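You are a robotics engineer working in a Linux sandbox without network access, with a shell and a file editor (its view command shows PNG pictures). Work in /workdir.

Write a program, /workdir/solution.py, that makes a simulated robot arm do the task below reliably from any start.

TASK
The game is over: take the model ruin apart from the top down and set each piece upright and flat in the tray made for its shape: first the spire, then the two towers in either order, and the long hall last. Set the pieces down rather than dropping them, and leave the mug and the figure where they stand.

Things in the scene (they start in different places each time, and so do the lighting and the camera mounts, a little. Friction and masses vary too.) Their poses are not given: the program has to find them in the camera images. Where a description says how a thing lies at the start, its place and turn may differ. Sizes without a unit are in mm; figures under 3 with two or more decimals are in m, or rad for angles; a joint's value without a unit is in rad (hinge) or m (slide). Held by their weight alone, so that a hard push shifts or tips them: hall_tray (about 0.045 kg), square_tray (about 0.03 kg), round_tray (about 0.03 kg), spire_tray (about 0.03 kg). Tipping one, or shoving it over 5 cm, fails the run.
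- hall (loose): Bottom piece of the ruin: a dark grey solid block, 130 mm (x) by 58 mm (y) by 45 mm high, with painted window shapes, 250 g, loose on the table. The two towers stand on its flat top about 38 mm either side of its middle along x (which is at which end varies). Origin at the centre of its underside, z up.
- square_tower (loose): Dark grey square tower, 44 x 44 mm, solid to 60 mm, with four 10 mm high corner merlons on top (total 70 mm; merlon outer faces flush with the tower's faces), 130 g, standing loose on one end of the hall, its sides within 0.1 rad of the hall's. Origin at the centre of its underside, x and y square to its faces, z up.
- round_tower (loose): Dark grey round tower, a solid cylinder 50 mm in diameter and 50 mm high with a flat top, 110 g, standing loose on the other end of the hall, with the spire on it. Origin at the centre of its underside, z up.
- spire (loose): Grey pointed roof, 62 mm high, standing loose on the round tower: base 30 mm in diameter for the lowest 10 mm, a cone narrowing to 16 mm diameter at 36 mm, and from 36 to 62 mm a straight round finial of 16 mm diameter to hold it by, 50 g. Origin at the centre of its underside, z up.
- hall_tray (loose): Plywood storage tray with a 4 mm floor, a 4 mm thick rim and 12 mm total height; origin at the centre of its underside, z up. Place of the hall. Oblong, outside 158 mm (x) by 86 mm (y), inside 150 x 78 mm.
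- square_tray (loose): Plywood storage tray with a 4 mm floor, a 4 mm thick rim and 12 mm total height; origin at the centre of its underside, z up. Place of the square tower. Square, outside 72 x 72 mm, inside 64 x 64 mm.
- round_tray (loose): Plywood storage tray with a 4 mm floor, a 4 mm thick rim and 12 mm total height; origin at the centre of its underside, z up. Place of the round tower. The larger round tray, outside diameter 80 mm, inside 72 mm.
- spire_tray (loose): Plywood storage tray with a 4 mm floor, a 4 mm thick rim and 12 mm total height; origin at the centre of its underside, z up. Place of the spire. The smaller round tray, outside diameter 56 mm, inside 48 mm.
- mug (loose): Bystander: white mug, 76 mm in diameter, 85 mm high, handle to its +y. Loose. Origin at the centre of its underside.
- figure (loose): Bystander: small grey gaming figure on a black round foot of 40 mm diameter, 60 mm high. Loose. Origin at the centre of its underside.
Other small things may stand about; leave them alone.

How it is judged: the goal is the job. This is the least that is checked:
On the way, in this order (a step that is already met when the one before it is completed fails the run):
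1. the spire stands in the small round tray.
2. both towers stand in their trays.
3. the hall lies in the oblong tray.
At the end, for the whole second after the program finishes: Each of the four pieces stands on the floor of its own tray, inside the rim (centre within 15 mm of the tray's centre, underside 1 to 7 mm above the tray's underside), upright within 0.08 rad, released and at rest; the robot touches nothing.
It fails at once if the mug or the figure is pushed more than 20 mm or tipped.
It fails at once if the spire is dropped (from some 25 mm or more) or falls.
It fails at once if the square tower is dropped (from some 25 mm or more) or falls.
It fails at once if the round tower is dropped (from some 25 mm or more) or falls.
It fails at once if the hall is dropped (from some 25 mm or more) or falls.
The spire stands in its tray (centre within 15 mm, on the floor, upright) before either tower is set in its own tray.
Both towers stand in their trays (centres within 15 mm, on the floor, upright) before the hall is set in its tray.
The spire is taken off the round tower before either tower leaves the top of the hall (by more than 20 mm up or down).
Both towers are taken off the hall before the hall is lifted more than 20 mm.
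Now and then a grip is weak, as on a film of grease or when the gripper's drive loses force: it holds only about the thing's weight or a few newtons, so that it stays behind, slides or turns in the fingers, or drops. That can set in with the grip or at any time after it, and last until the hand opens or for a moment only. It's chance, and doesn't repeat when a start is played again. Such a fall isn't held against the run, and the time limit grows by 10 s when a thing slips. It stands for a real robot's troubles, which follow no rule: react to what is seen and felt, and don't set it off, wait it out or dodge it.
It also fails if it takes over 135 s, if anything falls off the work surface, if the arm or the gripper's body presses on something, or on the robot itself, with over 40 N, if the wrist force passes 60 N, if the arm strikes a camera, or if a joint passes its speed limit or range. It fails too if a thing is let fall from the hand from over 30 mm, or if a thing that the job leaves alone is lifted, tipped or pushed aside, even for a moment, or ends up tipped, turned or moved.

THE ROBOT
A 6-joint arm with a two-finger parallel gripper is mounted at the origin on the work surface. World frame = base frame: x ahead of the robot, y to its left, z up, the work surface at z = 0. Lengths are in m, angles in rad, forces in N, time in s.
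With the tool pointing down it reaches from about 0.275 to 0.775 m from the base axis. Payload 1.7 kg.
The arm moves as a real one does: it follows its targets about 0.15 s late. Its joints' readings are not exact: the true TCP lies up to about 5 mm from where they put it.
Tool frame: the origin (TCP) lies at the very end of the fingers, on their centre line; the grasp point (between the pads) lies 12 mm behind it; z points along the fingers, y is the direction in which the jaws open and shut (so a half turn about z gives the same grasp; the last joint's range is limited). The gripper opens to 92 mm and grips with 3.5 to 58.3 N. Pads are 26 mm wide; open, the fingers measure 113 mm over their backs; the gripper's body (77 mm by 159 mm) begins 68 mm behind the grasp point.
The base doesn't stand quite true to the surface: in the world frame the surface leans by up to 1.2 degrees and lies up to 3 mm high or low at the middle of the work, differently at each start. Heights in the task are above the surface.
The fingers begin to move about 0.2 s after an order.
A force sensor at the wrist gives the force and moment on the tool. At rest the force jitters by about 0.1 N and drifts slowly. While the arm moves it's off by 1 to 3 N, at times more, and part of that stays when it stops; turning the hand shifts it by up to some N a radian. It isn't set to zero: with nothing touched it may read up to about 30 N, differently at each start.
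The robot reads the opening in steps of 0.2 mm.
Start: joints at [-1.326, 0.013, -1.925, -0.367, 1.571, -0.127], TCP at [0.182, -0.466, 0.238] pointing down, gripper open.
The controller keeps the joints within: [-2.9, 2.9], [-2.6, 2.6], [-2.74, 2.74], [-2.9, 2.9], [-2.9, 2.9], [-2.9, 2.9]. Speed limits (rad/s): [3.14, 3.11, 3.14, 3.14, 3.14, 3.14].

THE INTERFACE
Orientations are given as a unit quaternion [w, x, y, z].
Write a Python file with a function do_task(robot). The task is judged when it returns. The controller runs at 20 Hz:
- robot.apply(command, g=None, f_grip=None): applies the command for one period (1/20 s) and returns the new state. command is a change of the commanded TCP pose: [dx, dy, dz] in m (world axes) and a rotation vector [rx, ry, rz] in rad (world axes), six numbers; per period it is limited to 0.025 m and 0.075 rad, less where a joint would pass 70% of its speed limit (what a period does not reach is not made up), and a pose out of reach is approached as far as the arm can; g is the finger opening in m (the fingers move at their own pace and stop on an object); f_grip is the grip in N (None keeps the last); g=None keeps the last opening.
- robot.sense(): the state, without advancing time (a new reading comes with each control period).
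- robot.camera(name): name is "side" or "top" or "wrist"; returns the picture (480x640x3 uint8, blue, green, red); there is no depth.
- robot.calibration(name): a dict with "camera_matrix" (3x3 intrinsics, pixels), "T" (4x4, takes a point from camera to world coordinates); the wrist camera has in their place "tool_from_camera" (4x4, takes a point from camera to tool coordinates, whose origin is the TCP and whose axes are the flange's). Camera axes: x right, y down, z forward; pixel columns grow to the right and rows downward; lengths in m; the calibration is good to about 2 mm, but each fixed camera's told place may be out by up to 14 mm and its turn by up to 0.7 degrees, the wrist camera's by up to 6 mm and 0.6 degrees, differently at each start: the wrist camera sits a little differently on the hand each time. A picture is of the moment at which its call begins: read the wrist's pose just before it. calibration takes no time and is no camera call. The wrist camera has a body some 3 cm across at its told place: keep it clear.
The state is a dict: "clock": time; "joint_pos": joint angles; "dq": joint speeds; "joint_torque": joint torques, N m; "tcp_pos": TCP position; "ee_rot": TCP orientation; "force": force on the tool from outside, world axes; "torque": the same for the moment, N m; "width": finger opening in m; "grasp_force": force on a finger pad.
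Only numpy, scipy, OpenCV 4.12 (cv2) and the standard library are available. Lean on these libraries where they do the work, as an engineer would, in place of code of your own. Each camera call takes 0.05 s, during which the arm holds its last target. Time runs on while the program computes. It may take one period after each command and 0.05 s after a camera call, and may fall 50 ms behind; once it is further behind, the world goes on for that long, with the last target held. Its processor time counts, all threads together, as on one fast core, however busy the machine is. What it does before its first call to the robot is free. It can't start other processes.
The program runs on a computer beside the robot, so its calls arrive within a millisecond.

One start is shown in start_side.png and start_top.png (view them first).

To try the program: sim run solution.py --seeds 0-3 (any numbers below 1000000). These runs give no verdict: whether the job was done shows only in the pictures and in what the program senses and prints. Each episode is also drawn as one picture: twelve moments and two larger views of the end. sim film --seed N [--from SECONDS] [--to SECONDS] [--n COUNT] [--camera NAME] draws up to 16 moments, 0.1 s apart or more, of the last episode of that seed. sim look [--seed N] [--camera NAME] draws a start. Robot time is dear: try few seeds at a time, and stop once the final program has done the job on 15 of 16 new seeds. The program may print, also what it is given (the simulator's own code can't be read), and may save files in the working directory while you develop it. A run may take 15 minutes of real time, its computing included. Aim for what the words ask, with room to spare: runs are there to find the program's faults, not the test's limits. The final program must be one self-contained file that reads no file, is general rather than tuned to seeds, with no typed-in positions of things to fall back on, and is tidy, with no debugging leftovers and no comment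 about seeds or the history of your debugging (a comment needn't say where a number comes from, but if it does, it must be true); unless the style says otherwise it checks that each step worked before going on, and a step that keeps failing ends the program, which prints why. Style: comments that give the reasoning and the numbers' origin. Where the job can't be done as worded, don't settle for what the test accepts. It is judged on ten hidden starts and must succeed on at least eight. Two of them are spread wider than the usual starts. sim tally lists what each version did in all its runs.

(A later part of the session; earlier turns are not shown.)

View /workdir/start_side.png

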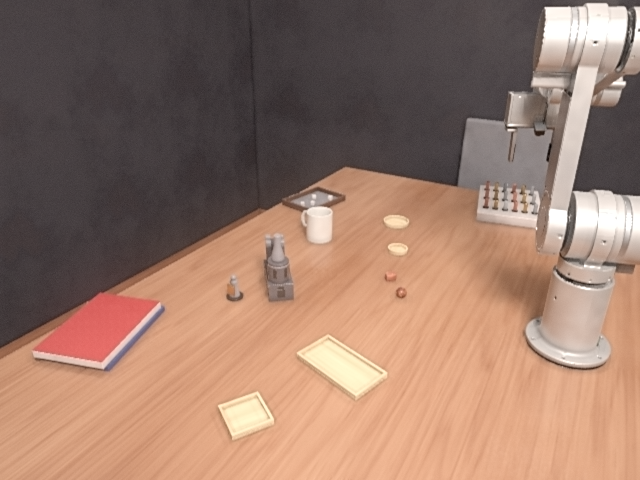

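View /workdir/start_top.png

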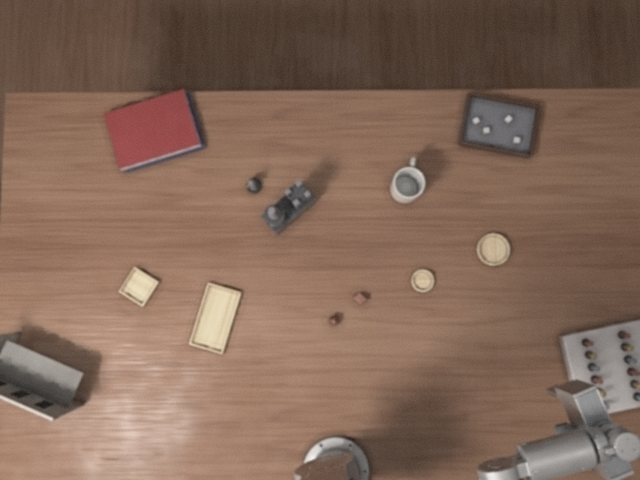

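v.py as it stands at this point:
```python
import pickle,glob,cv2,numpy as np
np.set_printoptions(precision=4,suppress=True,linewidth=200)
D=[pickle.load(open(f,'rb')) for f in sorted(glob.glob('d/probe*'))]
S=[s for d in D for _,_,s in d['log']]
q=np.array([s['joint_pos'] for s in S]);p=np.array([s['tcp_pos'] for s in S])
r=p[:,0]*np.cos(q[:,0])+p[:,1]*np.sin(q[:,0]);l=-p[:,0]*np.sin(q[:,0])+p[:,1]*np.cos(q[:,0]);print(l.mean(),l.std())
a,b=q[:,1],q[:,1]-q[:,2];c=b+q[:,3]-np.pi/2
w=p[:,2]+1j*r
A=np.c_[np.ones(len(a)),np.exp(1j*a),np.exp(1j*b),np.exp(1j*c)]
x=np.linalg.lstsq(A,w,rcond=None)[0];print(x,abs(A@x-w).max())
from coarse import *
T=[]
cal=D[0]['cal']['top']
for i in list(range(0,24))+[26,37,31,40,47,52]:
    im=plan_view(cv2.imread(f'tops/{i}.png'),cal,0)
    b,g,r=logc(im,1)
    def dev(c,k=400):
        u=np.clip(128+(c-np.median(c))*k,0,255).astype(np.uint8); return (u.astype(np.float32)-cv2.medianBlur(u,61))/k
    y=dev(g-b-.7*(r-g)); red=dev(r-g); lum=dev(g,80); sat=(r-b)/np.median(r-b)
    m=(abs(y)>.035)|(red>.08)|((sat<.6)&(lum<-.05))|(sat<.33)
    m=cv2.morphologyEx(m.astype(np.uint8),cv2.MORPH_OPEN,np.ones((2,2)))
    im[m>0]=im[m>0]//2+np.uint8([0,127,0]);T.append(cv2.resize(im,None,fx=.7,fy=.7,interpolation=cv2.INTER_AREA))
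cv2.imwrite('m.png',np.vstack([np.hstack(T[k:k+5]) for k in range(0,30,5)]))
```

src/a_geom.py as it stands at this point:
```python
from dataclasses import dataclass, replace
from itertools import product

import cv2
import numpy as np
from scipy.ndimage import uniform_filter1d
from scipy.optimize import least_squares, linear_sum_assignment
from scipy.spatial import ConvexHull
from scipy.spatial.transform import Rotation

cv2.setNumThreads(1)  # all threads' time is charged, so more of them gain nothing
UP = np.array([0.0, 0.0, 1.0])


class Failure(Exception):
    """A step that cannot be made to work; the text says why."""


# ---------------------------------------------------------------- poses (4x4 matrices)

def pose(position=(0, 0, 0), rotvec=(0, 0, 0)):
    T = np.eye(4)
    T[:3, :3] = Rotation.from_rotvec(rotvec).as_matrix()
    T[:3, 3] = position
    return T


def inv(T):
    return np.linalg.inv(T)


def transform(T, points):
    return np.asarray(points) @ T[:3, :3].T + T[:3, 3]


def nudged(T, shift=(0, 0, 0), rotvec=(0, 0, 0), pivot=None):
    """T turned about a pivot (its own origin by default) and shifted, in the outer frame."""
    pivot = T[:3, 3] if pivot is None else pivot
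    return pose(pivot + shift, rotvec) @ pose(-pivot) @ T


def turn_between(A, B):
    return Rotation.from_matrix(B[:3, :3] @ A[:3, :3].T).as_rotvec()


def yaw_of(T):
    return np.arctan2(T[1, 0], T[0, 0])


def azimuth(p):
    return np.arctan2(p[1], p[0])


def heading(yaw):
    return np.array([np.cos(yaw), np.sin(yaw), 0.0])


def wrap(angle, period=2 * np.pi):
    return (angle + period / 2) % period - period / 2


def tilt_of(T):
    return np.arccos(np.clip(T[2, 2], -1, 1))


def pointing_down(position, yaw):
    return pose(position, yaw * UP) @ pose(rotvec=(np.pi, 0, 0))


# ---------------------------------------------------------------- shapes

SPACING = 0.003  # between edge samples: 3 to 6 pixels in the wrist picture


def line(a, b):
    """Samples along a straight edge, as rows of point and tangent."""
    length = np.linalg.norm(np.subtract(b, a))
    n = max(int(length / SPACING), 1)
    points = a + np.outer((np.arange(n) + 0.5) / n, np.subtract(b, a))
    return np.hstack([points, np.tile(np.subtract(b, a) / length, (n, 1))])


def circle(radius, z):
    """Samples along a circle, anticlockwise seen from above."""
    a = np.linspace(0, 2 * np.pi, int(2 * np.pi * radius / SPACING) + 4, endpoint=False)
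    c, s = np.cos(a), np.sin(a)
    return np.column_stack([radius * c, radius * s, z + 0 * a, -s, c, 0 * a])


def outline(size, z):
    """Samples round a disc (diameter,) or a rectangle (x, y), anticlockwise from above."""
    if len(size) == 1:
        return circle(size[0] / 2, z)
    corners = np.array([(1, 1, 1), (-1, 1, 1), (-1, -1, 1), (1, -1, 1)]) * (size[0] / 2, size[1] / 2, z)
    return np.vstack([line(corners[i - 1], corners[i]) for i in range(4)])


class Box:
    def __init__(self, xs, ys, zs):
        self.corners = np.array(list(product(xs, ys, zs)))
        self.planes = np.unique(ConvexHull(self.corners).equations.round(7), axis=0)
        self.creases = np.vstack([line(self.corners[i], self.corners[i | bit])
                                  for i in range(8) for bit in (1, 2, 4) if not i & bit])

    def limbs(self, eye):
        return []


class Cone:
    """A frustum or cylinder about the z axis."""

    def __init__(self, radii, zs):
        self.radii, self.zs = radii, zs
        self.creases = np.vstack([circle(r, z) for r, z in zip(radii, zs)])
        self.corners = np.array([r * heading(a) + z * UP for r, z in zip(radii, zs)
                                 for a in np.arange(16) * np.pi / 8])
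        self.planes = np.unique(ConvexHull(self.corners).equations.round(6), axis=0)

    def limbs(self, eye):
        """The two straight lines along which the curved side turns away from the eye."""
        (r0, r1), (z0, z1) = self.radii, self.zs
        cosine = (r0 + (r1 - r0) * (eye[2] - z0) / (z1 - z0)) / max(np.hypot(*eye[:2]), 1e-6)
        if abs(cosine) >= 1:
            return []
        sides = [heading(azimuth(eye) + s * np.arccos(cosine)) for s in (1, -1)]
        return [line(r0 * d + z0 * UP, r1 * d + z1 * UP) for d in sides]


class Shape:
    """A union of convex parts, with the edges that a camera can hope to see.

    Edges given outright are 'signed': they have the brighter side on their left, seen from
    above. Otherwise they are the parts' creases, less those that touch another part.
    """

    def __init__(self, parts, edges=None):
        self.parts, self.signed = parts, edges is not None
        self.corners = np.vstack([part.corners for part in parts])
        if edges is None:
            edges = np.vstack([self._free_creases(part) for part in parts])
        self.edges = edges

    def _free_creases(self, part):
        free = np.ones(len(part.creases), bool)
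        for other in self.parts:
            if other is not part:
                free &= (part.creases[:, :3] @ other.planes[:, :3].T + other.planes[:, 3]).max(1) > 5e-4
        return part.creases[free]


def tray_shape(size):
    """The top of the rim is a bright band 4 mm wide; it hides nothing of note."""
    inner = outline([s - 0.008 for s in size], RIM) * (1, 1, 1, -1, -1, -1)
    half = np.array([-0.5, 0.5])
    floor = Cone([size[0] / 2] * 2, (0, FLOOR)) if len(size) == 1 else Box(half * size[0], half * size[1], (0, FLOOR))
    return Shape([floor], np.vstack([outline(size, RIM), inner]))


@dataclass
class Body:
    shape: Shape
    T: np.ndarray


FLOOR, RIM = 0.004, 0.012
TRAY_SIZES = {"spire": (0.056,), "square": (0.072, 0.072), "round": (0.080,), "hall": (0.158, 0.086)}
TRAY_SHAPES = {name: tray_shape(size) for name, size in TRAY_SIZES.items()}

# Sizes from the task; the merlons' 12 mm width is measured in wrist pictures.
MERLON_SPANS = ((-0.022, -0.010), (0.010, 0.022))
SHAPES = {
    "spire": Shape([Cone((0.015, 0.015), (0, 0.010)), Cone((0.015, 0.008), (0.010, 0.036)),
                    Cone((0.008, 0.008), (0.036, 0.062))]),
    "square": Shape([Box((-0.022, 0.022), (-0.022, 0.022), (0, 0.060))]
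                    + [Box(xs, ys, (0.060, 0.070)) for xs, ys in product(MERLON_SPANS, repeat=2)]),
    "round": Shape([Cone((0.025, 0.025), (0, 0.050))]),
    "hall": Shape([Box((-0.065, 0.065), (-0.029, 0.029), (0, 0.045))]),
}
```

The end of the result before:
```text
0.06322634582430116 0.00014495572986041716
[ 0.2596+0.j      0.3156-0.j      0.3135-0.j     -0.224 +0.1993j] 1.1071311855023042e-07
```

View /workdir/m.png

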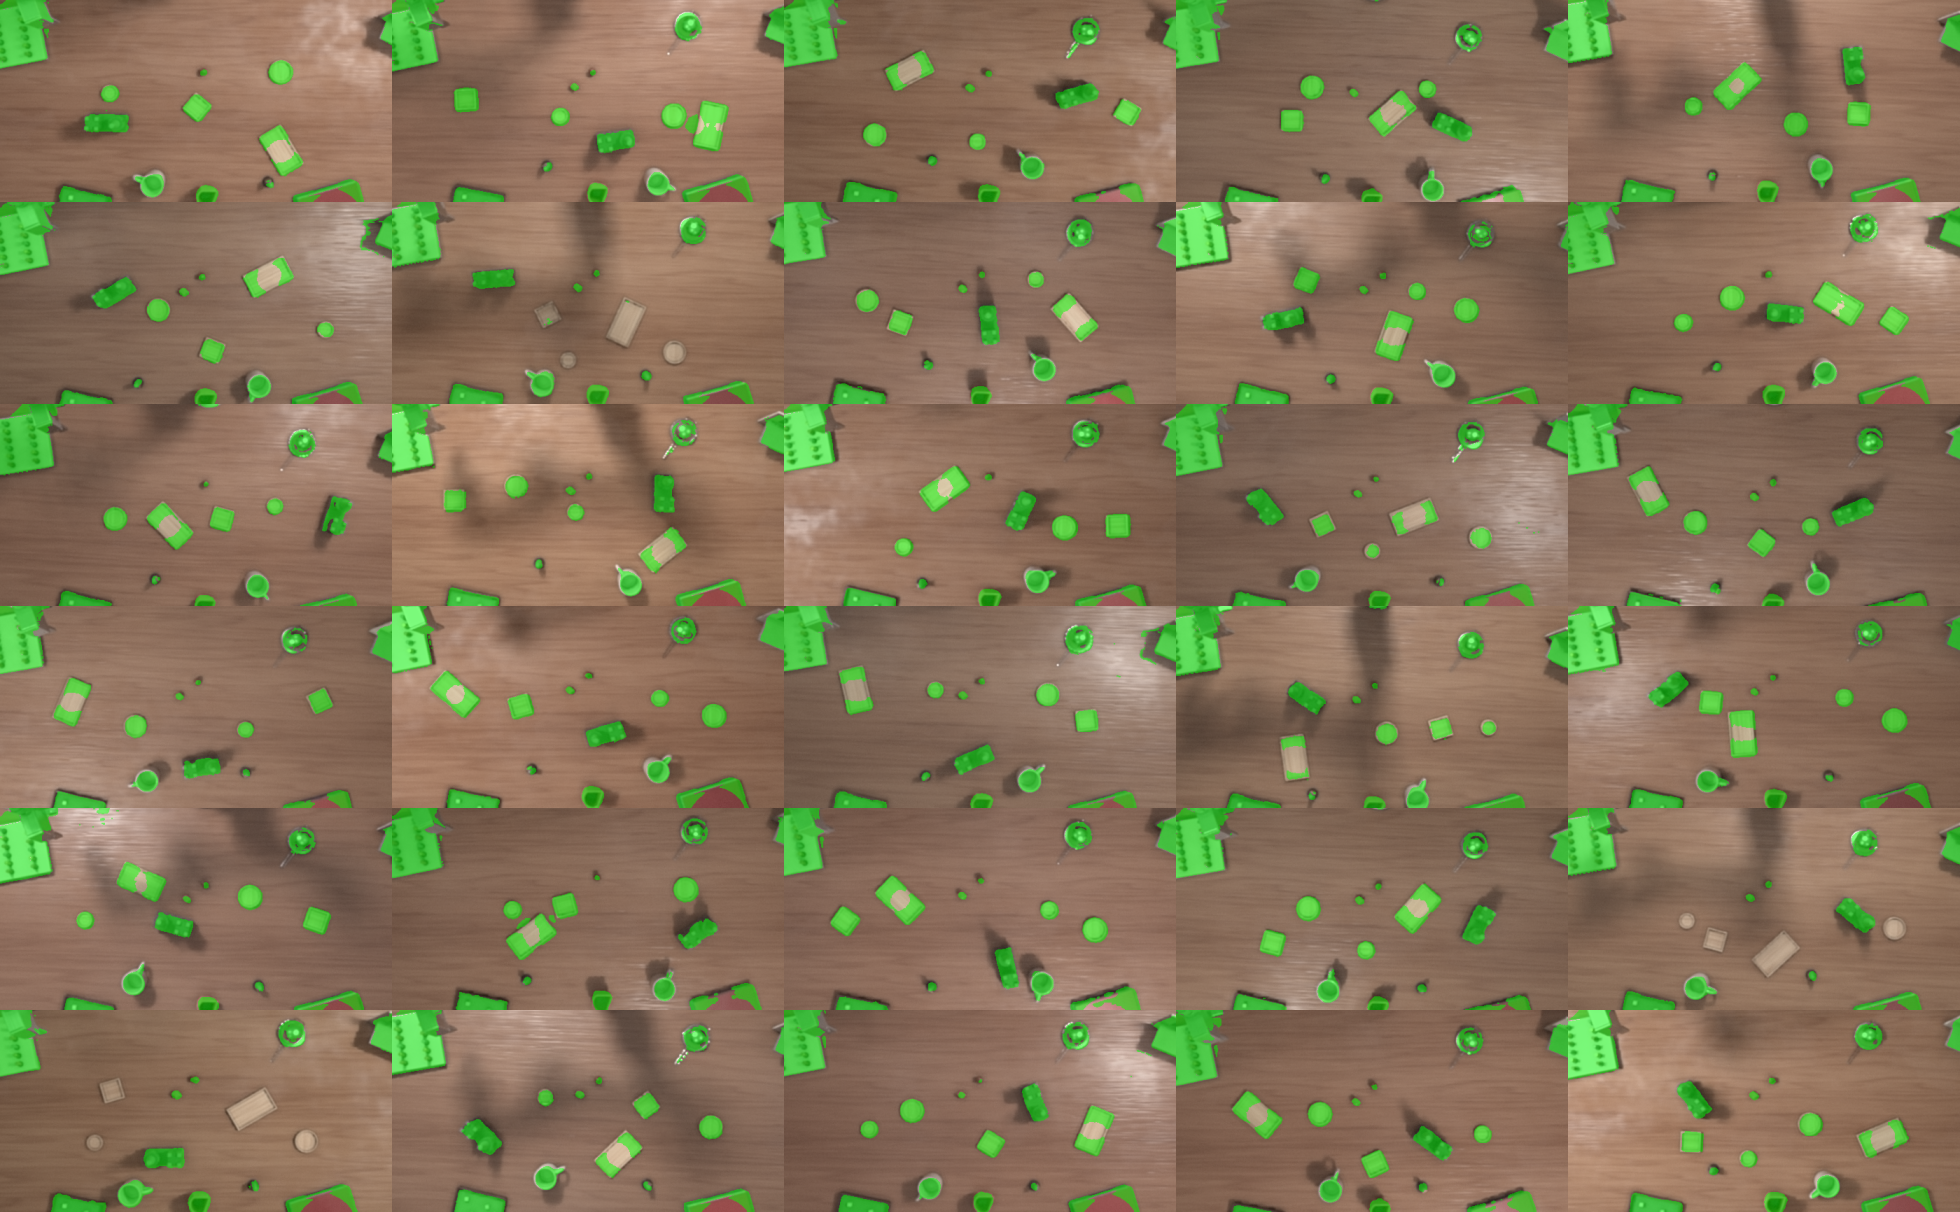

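```bash
cd /workdir; cat > src/d_top.py <<'E'


# ---------------------------------------------------------------- the table as a map

CELL = 0.0025  # about one pixel of the top camera
MAP_CORNER, MAP_SHAPE = np.array([0.05, -0.80]), (320, 640)  # rows along x, columns along y
MAP_XY = np.moveaxis(np.indices(MAP_SHAPE), 0, -1) * CELL + MAP_CORNER
IN_REACH = abs(np.linalg.norm(MAP_XY, axis=-1) - 0.54) < 0.26  # the stated reach, and 25 mm of camera error


def to_map(picture, view, z):
    """A picture laid out on the map's grid, as if all in it were at height z."""
    grid = np.array([[0, CELL, MAP_CORNER[0]], [CELL, 0, MAP_CORNER[1]], [0, 0, z], [0, 0, 1]])
    return cv2.warpPerspective(picture, view.K @ view.world_to_camera[:3] @ grid, MAP_SHAPE[::-1],
                               flags=cv2.INTER_LINEAR | cv2.WARP_INVERSE_MAP, borderMode=cv2.BORDER_REPLICATE)


def cells(points):
    """The map's row and column for each point."""
    index = np.round((points[..., :2] - MAP_CORNER) / CELL).astype(int).clip(0, np.array(MAP_SHAPE) - 1)
    return index[..., 0], index[..., 1]


def grown(mask, radius):
    return cv2.dilate(mask, cv2.getStructuringElement(cv2.MORPH_ELLIPSE, (2 * int(round(radius)) + 1,) * 2))


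def colour_cues(image):
    """Redness, yellowness, warmth (1 for the table's wood, 0 for grey) and brightness.
    The first three are log ratios of colours, which shadows hardly change."""
    b, g, r = cv2.split(np.log(cv2.GaussianBlur(image.astype(np.float32), (0, 0), 0.8) + 4))
    warmth = (r - b) / np.median((r - b)[::4, ::4])
    return r - g, (g - b) - 0.7 * (r - g), warmth, g - np.median(g[::4, ::4])


def dark_grey(image):
    """How much each pixel looks like a piece of the ruin, from 0 to 1."""
    _, _, warmth, brightness = colour_cues(image)
    return np.clip((0.85 - warmth) / 0.4, 0, 1) * np.clip((0.3 - brightness) / 0.3, 0, 1)


def stamp(size, yaw):
    """A filled disc or rectangle on the map's grid."""
    x, y = np.mgrid[-40:41, -40:41] * CELL
    u, v = x * np.cos(yaw) + y * np.sin(yaw), y * np.cos(yaw) - x * np.sin(yaw)
    outside = np.hypot(u, v) - size[0] / 2 if len(size) == 1 else np.maximum(abs(u) - size[0] / 2, abs(v) - size[1] / 2)
    return np.clip(0.5 - outside / CELL, 0, 1).astype(np.float32)


def best_turns(field, kernel_for, yaws):
    """For each cell, the best response of a turned kernel, and the turn that gave it."""
    responses = np.array([cv2.filter2D(field, -1, kernel_for(yaw)) for yaw in yaws])
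    return responses.max(0), np.array(yaws)[responses.argmax(0)]


def tray_sites(top):
    """Likely places of trays, best first, each with the turn that every tray would have there."""
    redness, yellowness, warmth, _ = colour_cues(to_map(top.image, top, 0.01))
    # Plywood is less red or more yellow than the table; which of the two shows varies with the
    # start. The flux of both gradients into an outline is the sum of their convergence inside it.
    convergence = 0
    for cue in (-redness, yellowness):
        dx, dy = cv2.Sobel(cue, -1, 1, 0), cv2.Sobel(cue, -1, 0, 1)
        norm = np.hypot(dx, dy)
        norm = np.hypot(norm, 3 * np.median(norm[IN_REACH]))
        convergence -= cv2.Sobel(dx / norm, -1, 1, 0, ksize=1) + cv2.Sobel(dy / norm, -1, 0, 1, ksize=1)
    matches = {}
    for name, size in TRAY_SIZES.items():
        yaws = [0] if len(size) == 1 else np.arange(0, np.pi / 2 if size[0] == size[1] else np.pi, np.pi / 30)
        matches[name] = best_turns(convergence, lambda yaw: stamp(size, yaw) / len(outline(size, 0)), yaws)
    scores = np.array([score for score, _ in matches.values()])
    free = IN_REACH & (cv2.blur(warmth, (9, 9)) > 0.4)  # the mug is round too, but not warm
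    sites = []
    for _ in range(7):  # four trays and some spares
        kind, *cell = np.unravel_index(np.argmax(scores * free), scores.shape)
        cell = tuple(cell)
        sites.append((MAP_XY[cell], {name: yaws[cell] for name, (_, yaws) in matches.items()}))
        name = list(matches)[kind]
        taken = Body(TRAY_SHAPES[name], pose((*MAP_XY[cell], 0), matches[name][1][cell] * UP))
        free &= grown(footprint(taken), 0.025 / CELL) == 0  # no tray's centre is nearer to another's rim
    return sites


def ruin_site(top):
    """Place and turn of the dark grey oblong with bare table round it."""
    def kernel(yaw):
        inside = stamp((0.130, 0.058), yaw)
        around = stamp((0.180, 0.110), yaw) - stamp((0.150, 0.080), yaw)  # leaves room for parallax
        return inside / inside.sum() - around / around.sum()

    score, yaws = best_turns(dark_grey(to_map(top.image, top, 0.05)), kernel, np.arange(0, np.pi, np.pi / 18))
    cell = np.unravel_index(np.argmax(score * IN_REACH), MAP_SHAPE)
    return MAP_XY[cell], yaws[cell]


def filled(shape, pixels):
    """The convex hull of some pixels as a mask."""
    return cv2.fillConvexPoly(np.zeros(shape, np.uint8), cv2.convexHull(np.round(pixels).astype(np.int32)), 1)


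def footprint(body):
    return filled(MAP_SHAPE, np.column_stack(cells(transform(body.T, body.shape.corners))[::-1]))


def silhouette(view, bodies):
    mask = np.zeros(view.image.shape[:2], np.uint8)
    for body in bodies:
        for part in body.shape.parts:
            mask |= filled(mask.shape, view.project(transform(body.T, part.corners)))
    return mask


def clutter_map(top, known):
    """The cells that may hold something other than the known bodies."""
    def unlike_surroundings(cue, gain):
        levels = np.clip(128 + (cue - np.median(cue)) * gain, 0, 255).astype(np.uint8)
        return (levels.astype(np.float32) - cv2.medianBlur(levels, 101)) / gain

    redness, yellowness, warmth, brightness = colour_cues(top.image)
    # The limits lie just outside what grain, glare and shadow do to bare wood.
    mask = ((abs(unlike_surroundings(yellowness, 400)) > 0.04) | (unlike_surroundings(redness, 400) > 0.09)
            | (warmth < 0.33) | ((warmth < 0.6) & (unlike_surroundings(brightness, 80) < -0.05)))
    mask = mask.astype(np.uint8) & (1 - grown(silhouette(top, known), 4))
    mask = cv2.morphologyEx(mask, cv2.MORPH_OPEN, np.ones((3, 3)))
    # A thing's height is unknown, so it may stand anywhere along its line of sight.
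    return np.max([to_map(mask, top, z) for z in (0, 0.03, 0.06, 0.085)], axis=0)
E
cat > src/e_arm.py <<'E'


# ---------------------------------------------------------------- moving the arm

PERIOD = 0.05
TIME_LIMIT = 135.0
TURN_RATE = 1.0  # rad/s; with the base turning too, the last joint stays under 70% of its limit
BUMP_FORCE = 20.0  # well over the sensor's error in motion, half the allowed push


class Arm:
    def __init__(self, robot):
        self.robot = robot
        self.state = robot.sense()
        self.target = self.tool

    @property
    def tool(self):
        """Where the joints say the tool is. It trails the target by 0.15 s."""
        turn = Rotation.from_quat(self.state["ee_rot"], scalar_first=True)
        return pose(self.state["tcp_pos"], turn.as_rotvec())

    @property
    def width(self):
        return self.state["width"]

    def step(self, target=None, opening=None, force=None):
        target = self.target if target is None else target
        change = np.r_[target[:3, 3] - self.target[:3, 3], turn_between(self.target, target)]
        # Kept inside the controller's limits, so that self.target stays what the controller has.
        change /= max(1, np.linalg.norm(change[:3]) / 0.024, np.linalg.norm(change[3:]) / 0.072)
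        self.target = nudged(self.target, change[:3], change[3:])
        self.state = self.robot.apply(change, opening, force)

    def follow(self, waypoints, speed, watch=None):
        """Go through the waypoints, calling `watch` after each period."""
        poses = np.array([self.target, *waypoints])
        turns = Rotation.from_matrix(poses[:, :3, :3])
        spans = np.maximum(np.linalg.norm(np.diff(poses[:, :3, 3], axis=0), axis=1) / speed,
                           (turns[1:] * turns[:-1].inv()).magnitude() / TURN_RATE)
        times = np.r_[0, np.cumsum(spans + 1e-6)]
        # Averaging the clock ramps the speed up and down at about 0.7 m/s^2 without cutting corners.
        ramp = 2 * int(speed / 0.7 / PERIOD / 2 + 1) + 1
        ticks = np.arange(-(ramp // 2) + 1, times[-1] / PERIOD + ramp // 2 + 1) * PERIOD
        ticks = uniform_filter1d(ticks.clip(0, times[-1]), ramp, mode="nearest").clip(0, times[-1])
        positions = np.column_stack([np.interp(ticks, times, axis) for axis in poses[:, :3, 3].T])
        unloaded = self.state["force"]
        for position, turn in zip(positions, Slerp(times, turns)(ticks).as_rotvec()):
            self.step(pose(position, turn))
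            if np.linalg.norm(self.state["force"] - unloaded) > BUMP_FORCE:
                self.halt()
                raise Failure("the hand ran into something")
            unloaded = unloaded + 0.05 * (self.state["force"] - unloaded)  # follows the sensor's slow error
            if watch:
                watch()

    def halt(self):
        """Take back the part of the command that the arm has not yet followed."""
        here = self.tool
        for _ in range(2):
            self.step(here)

    def settle(self, watch=None):
        for _ in range(20):
            if np.abs(self.state["dq"]).max() < 0.02 and np.linalg.norm(self.tool[:3, 3] - self.target[:3, 3]) < 0.002:
                return
            self.step()
            if watch:
                watch()
        # It stopped short: the controller cut some of the command, so its target is where the arm is.
        self.target = self.tool

    def move(self, goal, speed=0.15, watch=None):
        for _ in range(3):
            self.follow([goal], speed, watch)
            self.settle(watch)
            if np.linalg.norm(self.tool[:3, 3] - goal[:3, 3]) < 0.004:
                return
        raise Failure(f"the arm does not reach {goal[:3, 3].round(3)}")

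    def fingers(self, opening, force=None):
        """Order an opening and wait until the fingers have stopped."""
        widths = []
        # They start 0.2 s after the order, so their standing still means nothing before 0.35 s.
        while len(widths) < 7 or (np.ptp(widths[-3:]) > 0.0003 and len(widths) < 40):
            self.step(None, opening, force)
            widths.append(self.width)


def sweep(start, goal, count=40):
    """Poses from start to goal on an arc about the base. The hand turns the way that keeps its
    camera off the arm's side, which also keeps the last joint inside its range."""
    def polar(T):
        p = T[:3, 3]
        return np.array([np.hypot(*p[:2]), azimuth(p), p[2], wrap(yaw_of(T) - azimuth(p))])

    def lean(T):
        return Rotation.from_matrix(inv(pointing_down((0, 0, 0), yaw_of(T)))[:3, :3] @ T[:3, :3])

    leans = Slerp([0, 1], Rotation.concatenate([lean(start), lean(goal)]))(np.linspace(0, 1, count)).as_rotvec()
    return np.array([pointing_down(radius * heading(angle) + z * UP, angle + yaw) @ pose(rotvec=rotvec)
                     for (radius, angle, z, yaw), rotvec in zip(np.linspace(polar(start), polar(goal), count), leans)])
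E
cat > src/f_job.py <<'E'


# ---------------------------------------------------------------- the job

@dataclass(frozen=True)
class Piece:
    title: str
    width: float        # between the pads
    height: float
    grip_height: float  # of the fingertips over its underside
    force: float
    symmetry: float     # the least turn about its axis that changes nothing; 0 if round
    discs: tuple        # centres along its x axis of discs that cover it and the fingers
    radius: float       # of those discs


# The pads take all but the foot of the spire's finial. The others are gripped deep, for a long
# hold, yet high enough that the gripper's body (80 mm over the tips) clears the 85 mm mug.
# The grips hold over ten times the weights. The square tower goes before the round one as it is
# the taller: that leaves more room under the gripper's body.
PIECES = {
    "spire": Piece("spire", 0.016, 0.062, 0.039, 15.0, 0, (0,), 0.023),
    "square": Piece("square tower", 0.044, 0.070, 0.022, 25.0, np.pi / 2, (0,), 0.035),
    "round": Piece("round tower", 0.050, 0.050, 0.018, 25.0, 0, (0,), 0.038),
    "hall": Piece("hall", 0.058, 0.045, 0.017, 35.0, np.pi, (-0.036, 0, 0.036), 0.042),
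}
ON_RUIN = {"hall": (0, 0, 0), "square": (-0.038, 0, 0.045), "round": (0.038, 0, 0.045), "spire": (0.038, 0, 0.095)}

SURVEY_HEIGHT = 0.195   # of the fingertips; the spire ends at 157 mm
CLUTTER_HEIGHT = 0.10   # assumed for every thing that is not measured; the mug is 85 mm
CARRY_HEIGHT = 0.026    # of a piece's underside: over the rims, yet low enough to land upright if lost
HEADROOM = 0.014        # over anything taller
MARGIN = 0.012          # sideways: map error and the arm's lag on curves
FINGER_GAP = 0.008      # either side of a piece; the fits are good to 2 mm
MAX_HAND_TURN = 2.0     # from pointing outward; further round, the camera comes under the forearm
ATTEMPTS = 5


class Slip(Exception):
    """The piece is not, or no longer, held as it was."""


class Job:
    def __init__(self, robot):
        self.robot, self.arm = robot, Arm(robot)
        wrist = robot.calibration("wrist")
        self.K, self.mount = wrist["camera_matrix"], wrist["tool_from_camera"]
        self.trays, self.pieces = {}, {}
        self.levels = []  # measured points of the surface: x, y, z and the error of z
        self.clutter = None

    def report(self, text):
        print(f"{self.arm.state['clock']:5.1f} s: {text}")

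    # ---- seeing

    def look(self, tool=None):
        """A wrist picture, in the world frame or with the tool put at a given pose."""
        self.arm.state = self.robot.sense()
        tool = self.arm.tool if tool is None else tool
        return View(self.robot.camera("wrist"), self.K, tool @ self.mount, hand_bodies(tool, self.arm.width))

    def surface(self, point):
        """The table's height: a plane through the measured levels, drawn towards what the task
        says of it (3 mm off and 1.2 degrees at most, taken as two standard deviations or so)."""
        x, y, z, error = np.array(self.levels).reshape(-1, 4).T
        rows = np.vstack([np.column_stack([1 + 0 * x, x - 0.5, y]) / error[:, None], np.diag([1 / 0.003, 100, 100])])
        plane = np.linalg.lstsq(rows, np.r_[z / error, 0, 0, 0], rcond=None)[0]
        return plane @ (1, point[0] - 0.5, point[1])

    def others(self, name):
        return [body for other, body in self.pieces.items() if other != name]

    def refit(self, name, views, height_sigma=0.0):
        """Refine the pose of a piece that stands. Returns the share of its edges found."""
        turn = 0.1 if PIECES[name].symmetry else 0
        return fit(views, [self.pieces[name]], (0.004, 0.004, height_sigma, 0, 0, turn),
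                   self.others(name), reaches=(6, 4, 3, 2))

    def view_from_above(self, xy, yaw=None):
        """Look down at a place, with it 30 mm ahead of the fingers so that they hide nothing."""
        yaw = azimuth(xy) if yaw is None else yaw
        self.travel(pointing_down(np.r_[xy, SURVEY_HEIGHT] - 0.03 * heading(yaw), yaw))
        return self.look()

    def survey(self):
        """Find everything roughly from the top camera, then exactly from the wrist."""
        told = self.robot.calibration("top")
        top = View(self.robot.camera("top"), told["camera_matrix"], told["T"])
        sites, ruin = tray_sites(top), ruin_site(top)
        pad_pictures, rough = [self.robot.camera("wrist")], {}
        self.travel_height = SURVEY_HEIGHT
        first = sorted(sites[:4] + [ruin], key=lambda site: azimuth(site[0]))
        for site in first + sites[4:]:
            if len(self.trays) == 4 and self.pieces:
                break
            view = self.view_from_above(site[0])
            if site is first[0]:
                self.mount = measure_mount(pad_pictures + [view.image], self.K, self.mount, self.arm.width)
                view = self.look()
            if site is ruin:
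                self.find_ruin(view, *site)
            elif name := self.find_tray(view, *site):
                rough[name] = top.project(np.r_[site[0], 0.01])
        if missing := [PIECES[name].title for name in PIECES if name not in self.trays]:
            raise Failure(f"found no tray for the {', '.join(missing)}")

        # The trays, now known, put the top camera right, within its stated 14 mm and 0.7 degrees.
        rims = np.array([self.trays[name].T[:3, 3] + 0.01 * UP for name in rough])

        def corrected(x):
            top.camera = nudged(told["T"], 0.008 * x[:3], 0.007 * x[3:])
            top.world_to_camera = inv(top.camera)
            return top

        corrected(least_squares(lambda x: np.r_[(corrected(x).project(rims) - list(rough.values())).ravel(), x],
                                np.zeros(6), loss="soft_l1").x)
        self.top = top
        self.clutter = clutter_map(top, [*self.trays.values(), *self.pieces.values()])

    def find_tray(self, view, xy, yaws):
        """See which tray, if any, is at a site."""
        guesses = {name: Body(TRAY_SHAPES[name], pose((*xy, self.surface(xy)), yaws[name] * UP))
                   for name in TRAY_SHAPES}
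        name = max(guesses, key=lambda name: view.slide([guesses[name]], 45))  # 45 mm: the top camera's error, and more
        tray = guesses[name]
        support = fit([view], [tray], (0.005, 0.005, 0.008, 0, 0, 0.1 if PIECES[name].symmetry else 0),
                      reaches=(4, 3, 2, 2))
        if support < 0.65 or name in self.trays:
            return None
        self.trays[name] = tray
        # Height comes from apparent size, so it is the surer the larger the tray.
        self.levels.append((*tray.T[:3, 3], 0.0002 / TRAY_SIZES[name][0]))
        return name

    def find_ruin(self, view, xy, yaw):
        """Fit the whole ruin: either way round, and at turns near the top camera's guess."""
        def stack(turn):
            base = pose((*xy, self.surface(xy)), (yaw + turn) * UP)
            return {name: Body(SHAPES[name], base @ pose(offset)) for name, offset in ON_RUIN.items()}

        guesses = [stack(turn + flip) for turn in np.arange(-3, 4) * 0.11 for flip in (0, np.pi)]
        self.pieces = max(guesses, key=lambda guess: view.slide(list(guess.values()), 50))
        self.ruin_view = view
        self.fit_ruin([view])

    def fit_ruin(self, views):
        for _ in range(2):  # all pieces share one height, but each has its own place
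            fit(views, list(self.pieces.values()), (0.005, 0.005, 0.006, 0, 0, 0.1))
            support = np.mean([self.refit(name, views) for name in self.pieces])
        if support < 0.5:
            raise Failure("what the wrist camera sees does not match the ruin")

    # ---- keeping clear

    def height_map(self, without):
        """How high things stand over the table, in whole mm, leaving out the piece being moved."""
        heights = self.clutter * np.uint8(1000 * CLUTTER_HEIGHT)
        for tray in self.trays.values():
            heights = np.maximum(heights, footprint(tray) * np.uint8(1000 * RIM))
        for body in self.others(without):
            summit = transform(body.T, body.shape.corners)[:, 2].max() - self.surface(body.T[:3, 3])
            heights = np.maximum(heights, footprint(body) * np.uint8(1000 * summit))
        return heights

    def crowding(self, heights, tool, opening):
        """How far things reach up into the hand at a pose, summed over points of the hand, in m."""
        points = np.vstack([transform(body.T, body.shape.edges[:, :3]) for body in hand_bodies(tool, opening)])
        return np.sum(np.maximum(heights[cells(points)] / 1000 + self.surface(tool[:3, 3]) - points[:, 2], 0))

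    def travel(self, goal):
        """Take the empty hand to a pose by way of a height that clears everything."""
        def raised(T):
            return nudged(T, max(self.travel_height - T[2, 3], 0) * UP)

        self.arm.follow([raised(self.arm.target)], 0.2)
        self.arm.follow(sweep(self.arm.target, raised(goal)), 0.4)
        self.arm.move(goal, 0.2)

    def choose_poses(self, name):
        """The tool's pose for gripping a piece and the piece's pose in its tray: of those that the
        piece's symmetry allows, the pair with the most room and the least turning of the hand."""
        piece, here, there = PIECES[name], self.pieces[name].T, self.trays[name].T
        heights = grown(self.height_map(name), 0.008 / CELL)
        turns = np.arange(0, 2 * np.pi - 0.01, piece.symmetry or np.pi / 6)

        def options(base, lift):
            for turn in turns:
                tool = pointing_down(base[:3, 3] + (lift + piece.grip_height) * UP, yaw_of(base) + turn)
                outward = wrap(yaw_of(tool) - azimuth(tool[:3, 3]))
                if abs(outward) < MAX_HAND_TURN:
                    yield tool, outward, 50 * self.crowding(heights, tool, piece.width + 2 * FINGER_GAP) + 0.3 * abs(outward)

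        (grip, _, _), (release, _, _) = min(product(options(here, 0), options(there, FLOOR)),
                                            key=lambda p: p[0][2] + p[1][2] + 0.5 * abs(p[0][1] - p[1][1]))
        return yaw_of(grip), yaw_of(release)

    def plan_carry(self, name, goal):
        """Poses that take the held piece over to a goal, low and round things rather than over them.

        Returns the poses, and for each the height that the piece would have to come down to rest
        on bare table, or NaN where there is none under it.
        """
        piece = PIECES[name]
        heights = self.height_map(name)
        near, under = grown(heights, (piece.radius + MARGIN) / CELL), grown(heights, piece.radius / CELL)
        poses = sweep(self.arm.target, goal, 80)
        hang = (poses @ self.held.T)[:, :3, 3] - poses[:, :3, 3]
        discs = np.stack([(poses @ self.held.T @ (x, 0, 0, 1))[:, :3] for x in piece.discs], axis=1)
        s = np.linspace(0, 1, len(poses))
        chord = goal[:3, 3] - self.arm.target[:3, 3]
        sideways = heading(azimuth(chord) + np.pi / 2)

        def detour(early, late):
            """Swerves that peak early and late in the move; both together make a wide bow."""
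            return np.outer(2.6 * np.sqrt(s * (1 - s)) * (early * (1 - s) + late * s), sideways)

        def cost(shift):
            path = poses[:, :3, 3] + shift
            radius = np.hypot(*path[:, :2].T)
            steps = np.linalg.norm(np.diff(path[:, :2], axis=0), axis=1)
            # 0.36 to 0.76 m is well inside the reach at every height used.
            strays = radius.min() < min(0.36, *radius[[0, -1]]) or radius.max() > max(0.76, *radius[[0, -1]])
            tall = near[cells(discs + shift[:, None])].max(1)[1:]
            clutter = grown_clutter[cells(discs + shift[:, None])].max(1)[1:]
            # A metre over a rim costs as much as 4 m over bare table, over a bystander 40 m.
            return steps @ (1 + 2 * (tall > 0) + 0.1 * tall + 30 * clutter) + 100 * strays

        grown_clutter = grown(self.clutter, (piece.radius + MARGIN) / CELL)
        shift = min((detour(*swerve) for swerve in product(np.linspace(-0.24, 0.24, 17), repeat=2)), key=cost)
        poses[:, :3, 3] += shift
        at = cells(discs + shift[:, None])
        table = np.array([self.surface(p) for p in poses[:, :3, 3]])
        needed = np.maximum(near[at].max(1) / 1000 + HEADROOM, CARRY_HEIGHT)
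        # Climb before an obstacle and come down after it, at 45 degrees.
        run = np.r_[0, np.cumsum(np.linalg.norm(np.diff(poses[:, :2, 3], axis=0), axis=1))]
        poses[:, 2, 3] = np.max(needed - np.maximum(abs(run[:, None] - run) - 0.005, 0), axis=1) + table - hang[:, 2]
        return poses, under[at].max(1) == 0

    # ---- holding

    def grip(self, name, yaw):
        """Look at a standing piece from close by, and close the fingers on it."""
        piece, body = PIECES[name], self.pieces[name]

        def grip_pose():
            aligned = yaw + wrap(yaw_of(body.T) - yaw, piece.symmetry) if piece.symmetry else yaw
            return pointing_down(body.T[:3, 3] + piece.grip_height * UP, aligned)

        self.arm.step(None, piece.width + 2 * FINGER_GAP)
        self.travel(nudged(grip_pose(), (piece.height - piece.grip_height + 0.02) * UP))
        if self.ruin_view:
            # The first look at the ruin adds parallax, while nothing has been moved yet.
            self.fit_ruin([self.ruin_view, self.look()])
            self.levels.append((*self.pieces["hall"].T[:3, 3], 0.001))
            self.ruin_view = None
        if self.refit(name, [self.look()]) < 0.4:
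            raise Slip("is not where it was")
        self.arm.follow([nudged(grip_pose(), (self.arm.target[2, 3] - grip_pose()[2, 3]) * UP)], 0.05)
        self.arm.move(grip_pose(), 0.08)
        self.arm.fingers(0.0, piece.force)
        self.held = Body(body.shape, inv(self.arm.tool) @ body.T)
        self.held.T[1, 3] = 0  # the fingers centre it
        if abs(self.arm.width - piece.width) > 0.004:
            raise Slip(f"was not gripped: the fingers stopped at {1000 * self.arm.width:.0f} mm")
        self.track()
        self.gripped_as, self.periods = self.held.T, 0

    def track(self):
        """Measure how the piece sits in the hand. The pads let it move only in their own plane."""
        self.support = fit([self.look(np.eye(4))], [self.held], (0.003, 0.0005, 0.005, 0, 0.05, 0), reaches=(7, 3, 2))

    def watch_grip(self, name):
        """Feel the grip every period and look at it every fourth."""
        piece = PIECES[name]
        if self.arm.width < piece.width - 0.004:
            raise Slip("left the fingers")
        self.periods += 1
        if self.periods % 4 == 0:
            self.track()
            slid = np.linalg.norm(self.held.T[:3, 3] - self.gripped_as[:3, 3])
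            turned = np.linalg.norm(turn_between(self.gripped_as, self.held.T))
            if slid > 0.004 or turned > 0.07:
                raise Slip(f"slid {1000 * slid:.0f} mm and turned {turned:.2f} rad in the fingers")

    def lower(self, floor):
        """Let the held piece down until the wrist feels it land on something at about this height."""
        gap = (self.arm.target @ self.held.T)[2, 3] - floor
        if gap > 0.008:
            self.arm.follow([nudged(self.arm.target, (0.007 - gap) * UP)], 0.1)
        self.arm.settle()
        unloaded = self.arm.state["force"][2]
        while (self.arm.tool @ self.held.T)[2, 3] > floor - 0.007:
            # 12 mm/s: the arm's lag then carries it under 2 mm past the touch.
            self.arm.step(nudged(self.arm.target, -0.012 * PERIOD * UP))
            if self.arm.state["force"][2] - unloaded > 2.0:
                self.arm.halt()
                return True
        return False

    def release(self, name):
        self.pieces[name].T = upright(self.arm.tool @ self.held.T)
        self.arm.fingers(PIECES[name].width + 2 * FINGER_GAP)
        self.held = None

    def transfer(self, name):
        """One try at taking a piece to its tray."""
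        piece, tray = PIECES[name], self.trays[name]
        grip_yaw, release_yaw = self.choose_poses(name)
        self.grip(name, grip_yaw)

        def watch():
            self.watch_grip(name)

        def over_tray():
            tool = pointing_down((0, 0, 0), release_yaw)
            if piece.symmetry:
                tool = nudged(tool, rotvec=wrap(yaw_of(tray.T) - yaw_of(tool @ self.held.T), piece.symmetry) * UP)
            return nudged(tool, tray.T[:3, 3] + CARRY_HEIGHT * UP - (tool @ self.held.T)[:3, 3])

        path, bare = self.plan_carry(name, over_tray())
        self.arm.follow(path[:1], 0.06, watch)
        self.arm.follow(path, 0.2, watch)
        self.arm.settle(watch)
        self.arm.move(over_tray(), 0.1, watch)
        self.track()
        floor = self.surface(tray.T[:3, 3]) + FLOOR
        felt = self.lower(floor)
        level = (self.arm.tool @ self.held.T)[2, 3]
        self.report(f"landed {felt} {1000 * (level - floor):.1f}")
        self.levels.append((*tray.T[:2, 3], level - FLOOR, 0.001))
        self.release(name)

    def is_home(self, name):
        """Look at a piece and its tray from above: does it stand inside the rim?"""
        piece, body, tray = PIECES[name], self.pieces[name], self.trays[name]
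        self.arm.move(nudged(self.arm.target, max(self.travel_height - self.arm.target[2, 3], 0) * UP), 0.15)
        view = self.look()
        support = self.refit(name, [view], 0.001)
        tray_support = fit([view], [tray], (0.003, 0.003, 0, 0, 0, 0.05 if piece.symmetry else 0), self.pieces.values())
        off = transform(inv(tray.T), body.T[:3, 3])
        self.report(f"{name} {support:.2f} {tray_support:.2f} {(off * 1000).round(1)}")
        return True

    def run(self):
        self.survey()
        for name, piece in PIECES.items():
            try:
                self.transfer(name)
            except Slip as slip:
                raise Failure(f"the {piece.title} {slip}")
            self.travel_height = 0.145
            self.is_home(name)


def upright(T):
    return pose(T[:3, 3], yaw_of(T) * UP)


def do_task(robot):
    job = Job(robot)
    try:
        job.run()
    except Failure as failure:
        job.report(f"giving up: {failure}")
E
sed -i 's/import least_squares, linear_sum_assignment/import least_squares/; s/import Rotation$/import Rotation, Slerp/' src/a_geom.py
cat > dbg.py <<'E'

# ---- development wrapper
import pickle as _pk, time as _time, traceback as _tb
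_L={'steps':[],'fits':[],'pics':[]}
class _R:
    def __init__(s,r): s.r=r
    def __getattr__(s,n): return getattr(s.r,n)
    def apply(s,c,g=None,f=None):
        st=s.r.apply(c,g,f); _L['steps'].append((c,g,f,st)); _L['t']=st['clock']; return st
    def camera(s,n):
        st=s.r.sense(); im=s.r.camera(n); _L['pics'].append((n,st,im)); return im
_fit=fit
def fit(views,bodies,sigma,others=(),**k):
    r=_fit(views,bodies,sigma,others,**k)
    _L['fits'].append((_L.get('t',0),r,[([n for n,s in [*SHAPES.items(),*[('T'+a,b) for a,b in TRAY_SHAPES.items()],('pad',b.shape)] if s is b.shape][0],b.T.copy()) for b in bodies],
        [i for i,p in enumerate(_L['pics']) if p[2] is views[-1].image],views[-1].camera,[b.T for b in views[-1].blinds]))
    return r
_plan=Job.plan_carry
def _p(s,*a):
    r=_plan(s,*a); _L.setdefault('plans',[]).append((r,s.height_map(a[0]))); return r
Job.plan_carry=_p
_do=do_task
def do_task(robot):
    try: _do(_R(robot))
    except Exception: print(_tb.format_exc())
    _L['cal']={n:robot.calibration(n) for n in('top','side','wrist')}
    for n in('top','side'): _L['pics'].append((n,robot.sense(),robot.camera(n)))
    f=f'd/run_{_time.time_ns()%10**13//10**5}.pk'; _pk.dump(_L,open(f,'wb')); print('log',f)
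E
cat > build.sh <<'E'
cat src/*.py > solution.py; cat solution.py dbg.py > dev.py
E
sh build.sh; cat > t_top.py <<'E'
from solution import *
import pickle,glob,time,coarse
cal=pickle.load(open(sorted(glob.glob('d/start*'))[1],'rb'))['cal']['top']
for i in range(60):
    im=cv2.imread(f'tops/{i}.png');o=coarse.survey(im,cal);v=View(im,cal['camera_matrix'],cal['T'])
    t=time.time();s=tray_sites(v);r=ruin_site(v);t=time.time()-t
    e=[min(np.linalg.norm(x[0]-o[n][1]) for x in s[:4]) for n in TRAY_SIZES]
    er=np.linalg.norm(r[0]-o['ruin'][1]),wrap(r[1]-o['ruin'][2],np.pi)
    if max(e)>.005 or er[0]>.01 or abs(er[1])>.2: print(i,np.round(e,3),np.round(er,3))
print(t)
E
python3 t_top.py
```

```text
2 [0.    0.    0.    0.007] [0.002 0.071]
3 [0.    0.    0.    0.006] [0.001 0.078]
12 [0.    0.005 0.006 0.   ] [ 0.001 -0.094]
14 [0.    0.    0.    0.006] [ 0.004 -0.051]
23 [0.    0.007 0.    0.   ] [ 0.    -0.024]
26 [0.    0.005 0.004 0.007] [ 0.003 -0.018]
29 [0.    0.006 0.004 0.01 ] [0.002 0.078]
37 [0.    0.    0.    0.006] [0.003 0.   ]
42 [0.    0.006 0.005 0.   ] [0.002 0.05 ]
49 [0.004 0.006 0.    0.   ] [0.002 0.076]
57 [0.002 0.002 0.006 0.009] [ 0.004 -0.06 ]
59 [0.008 0.    0.002 0.004] [0.001 0.   ]
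0.9919288158416748
```

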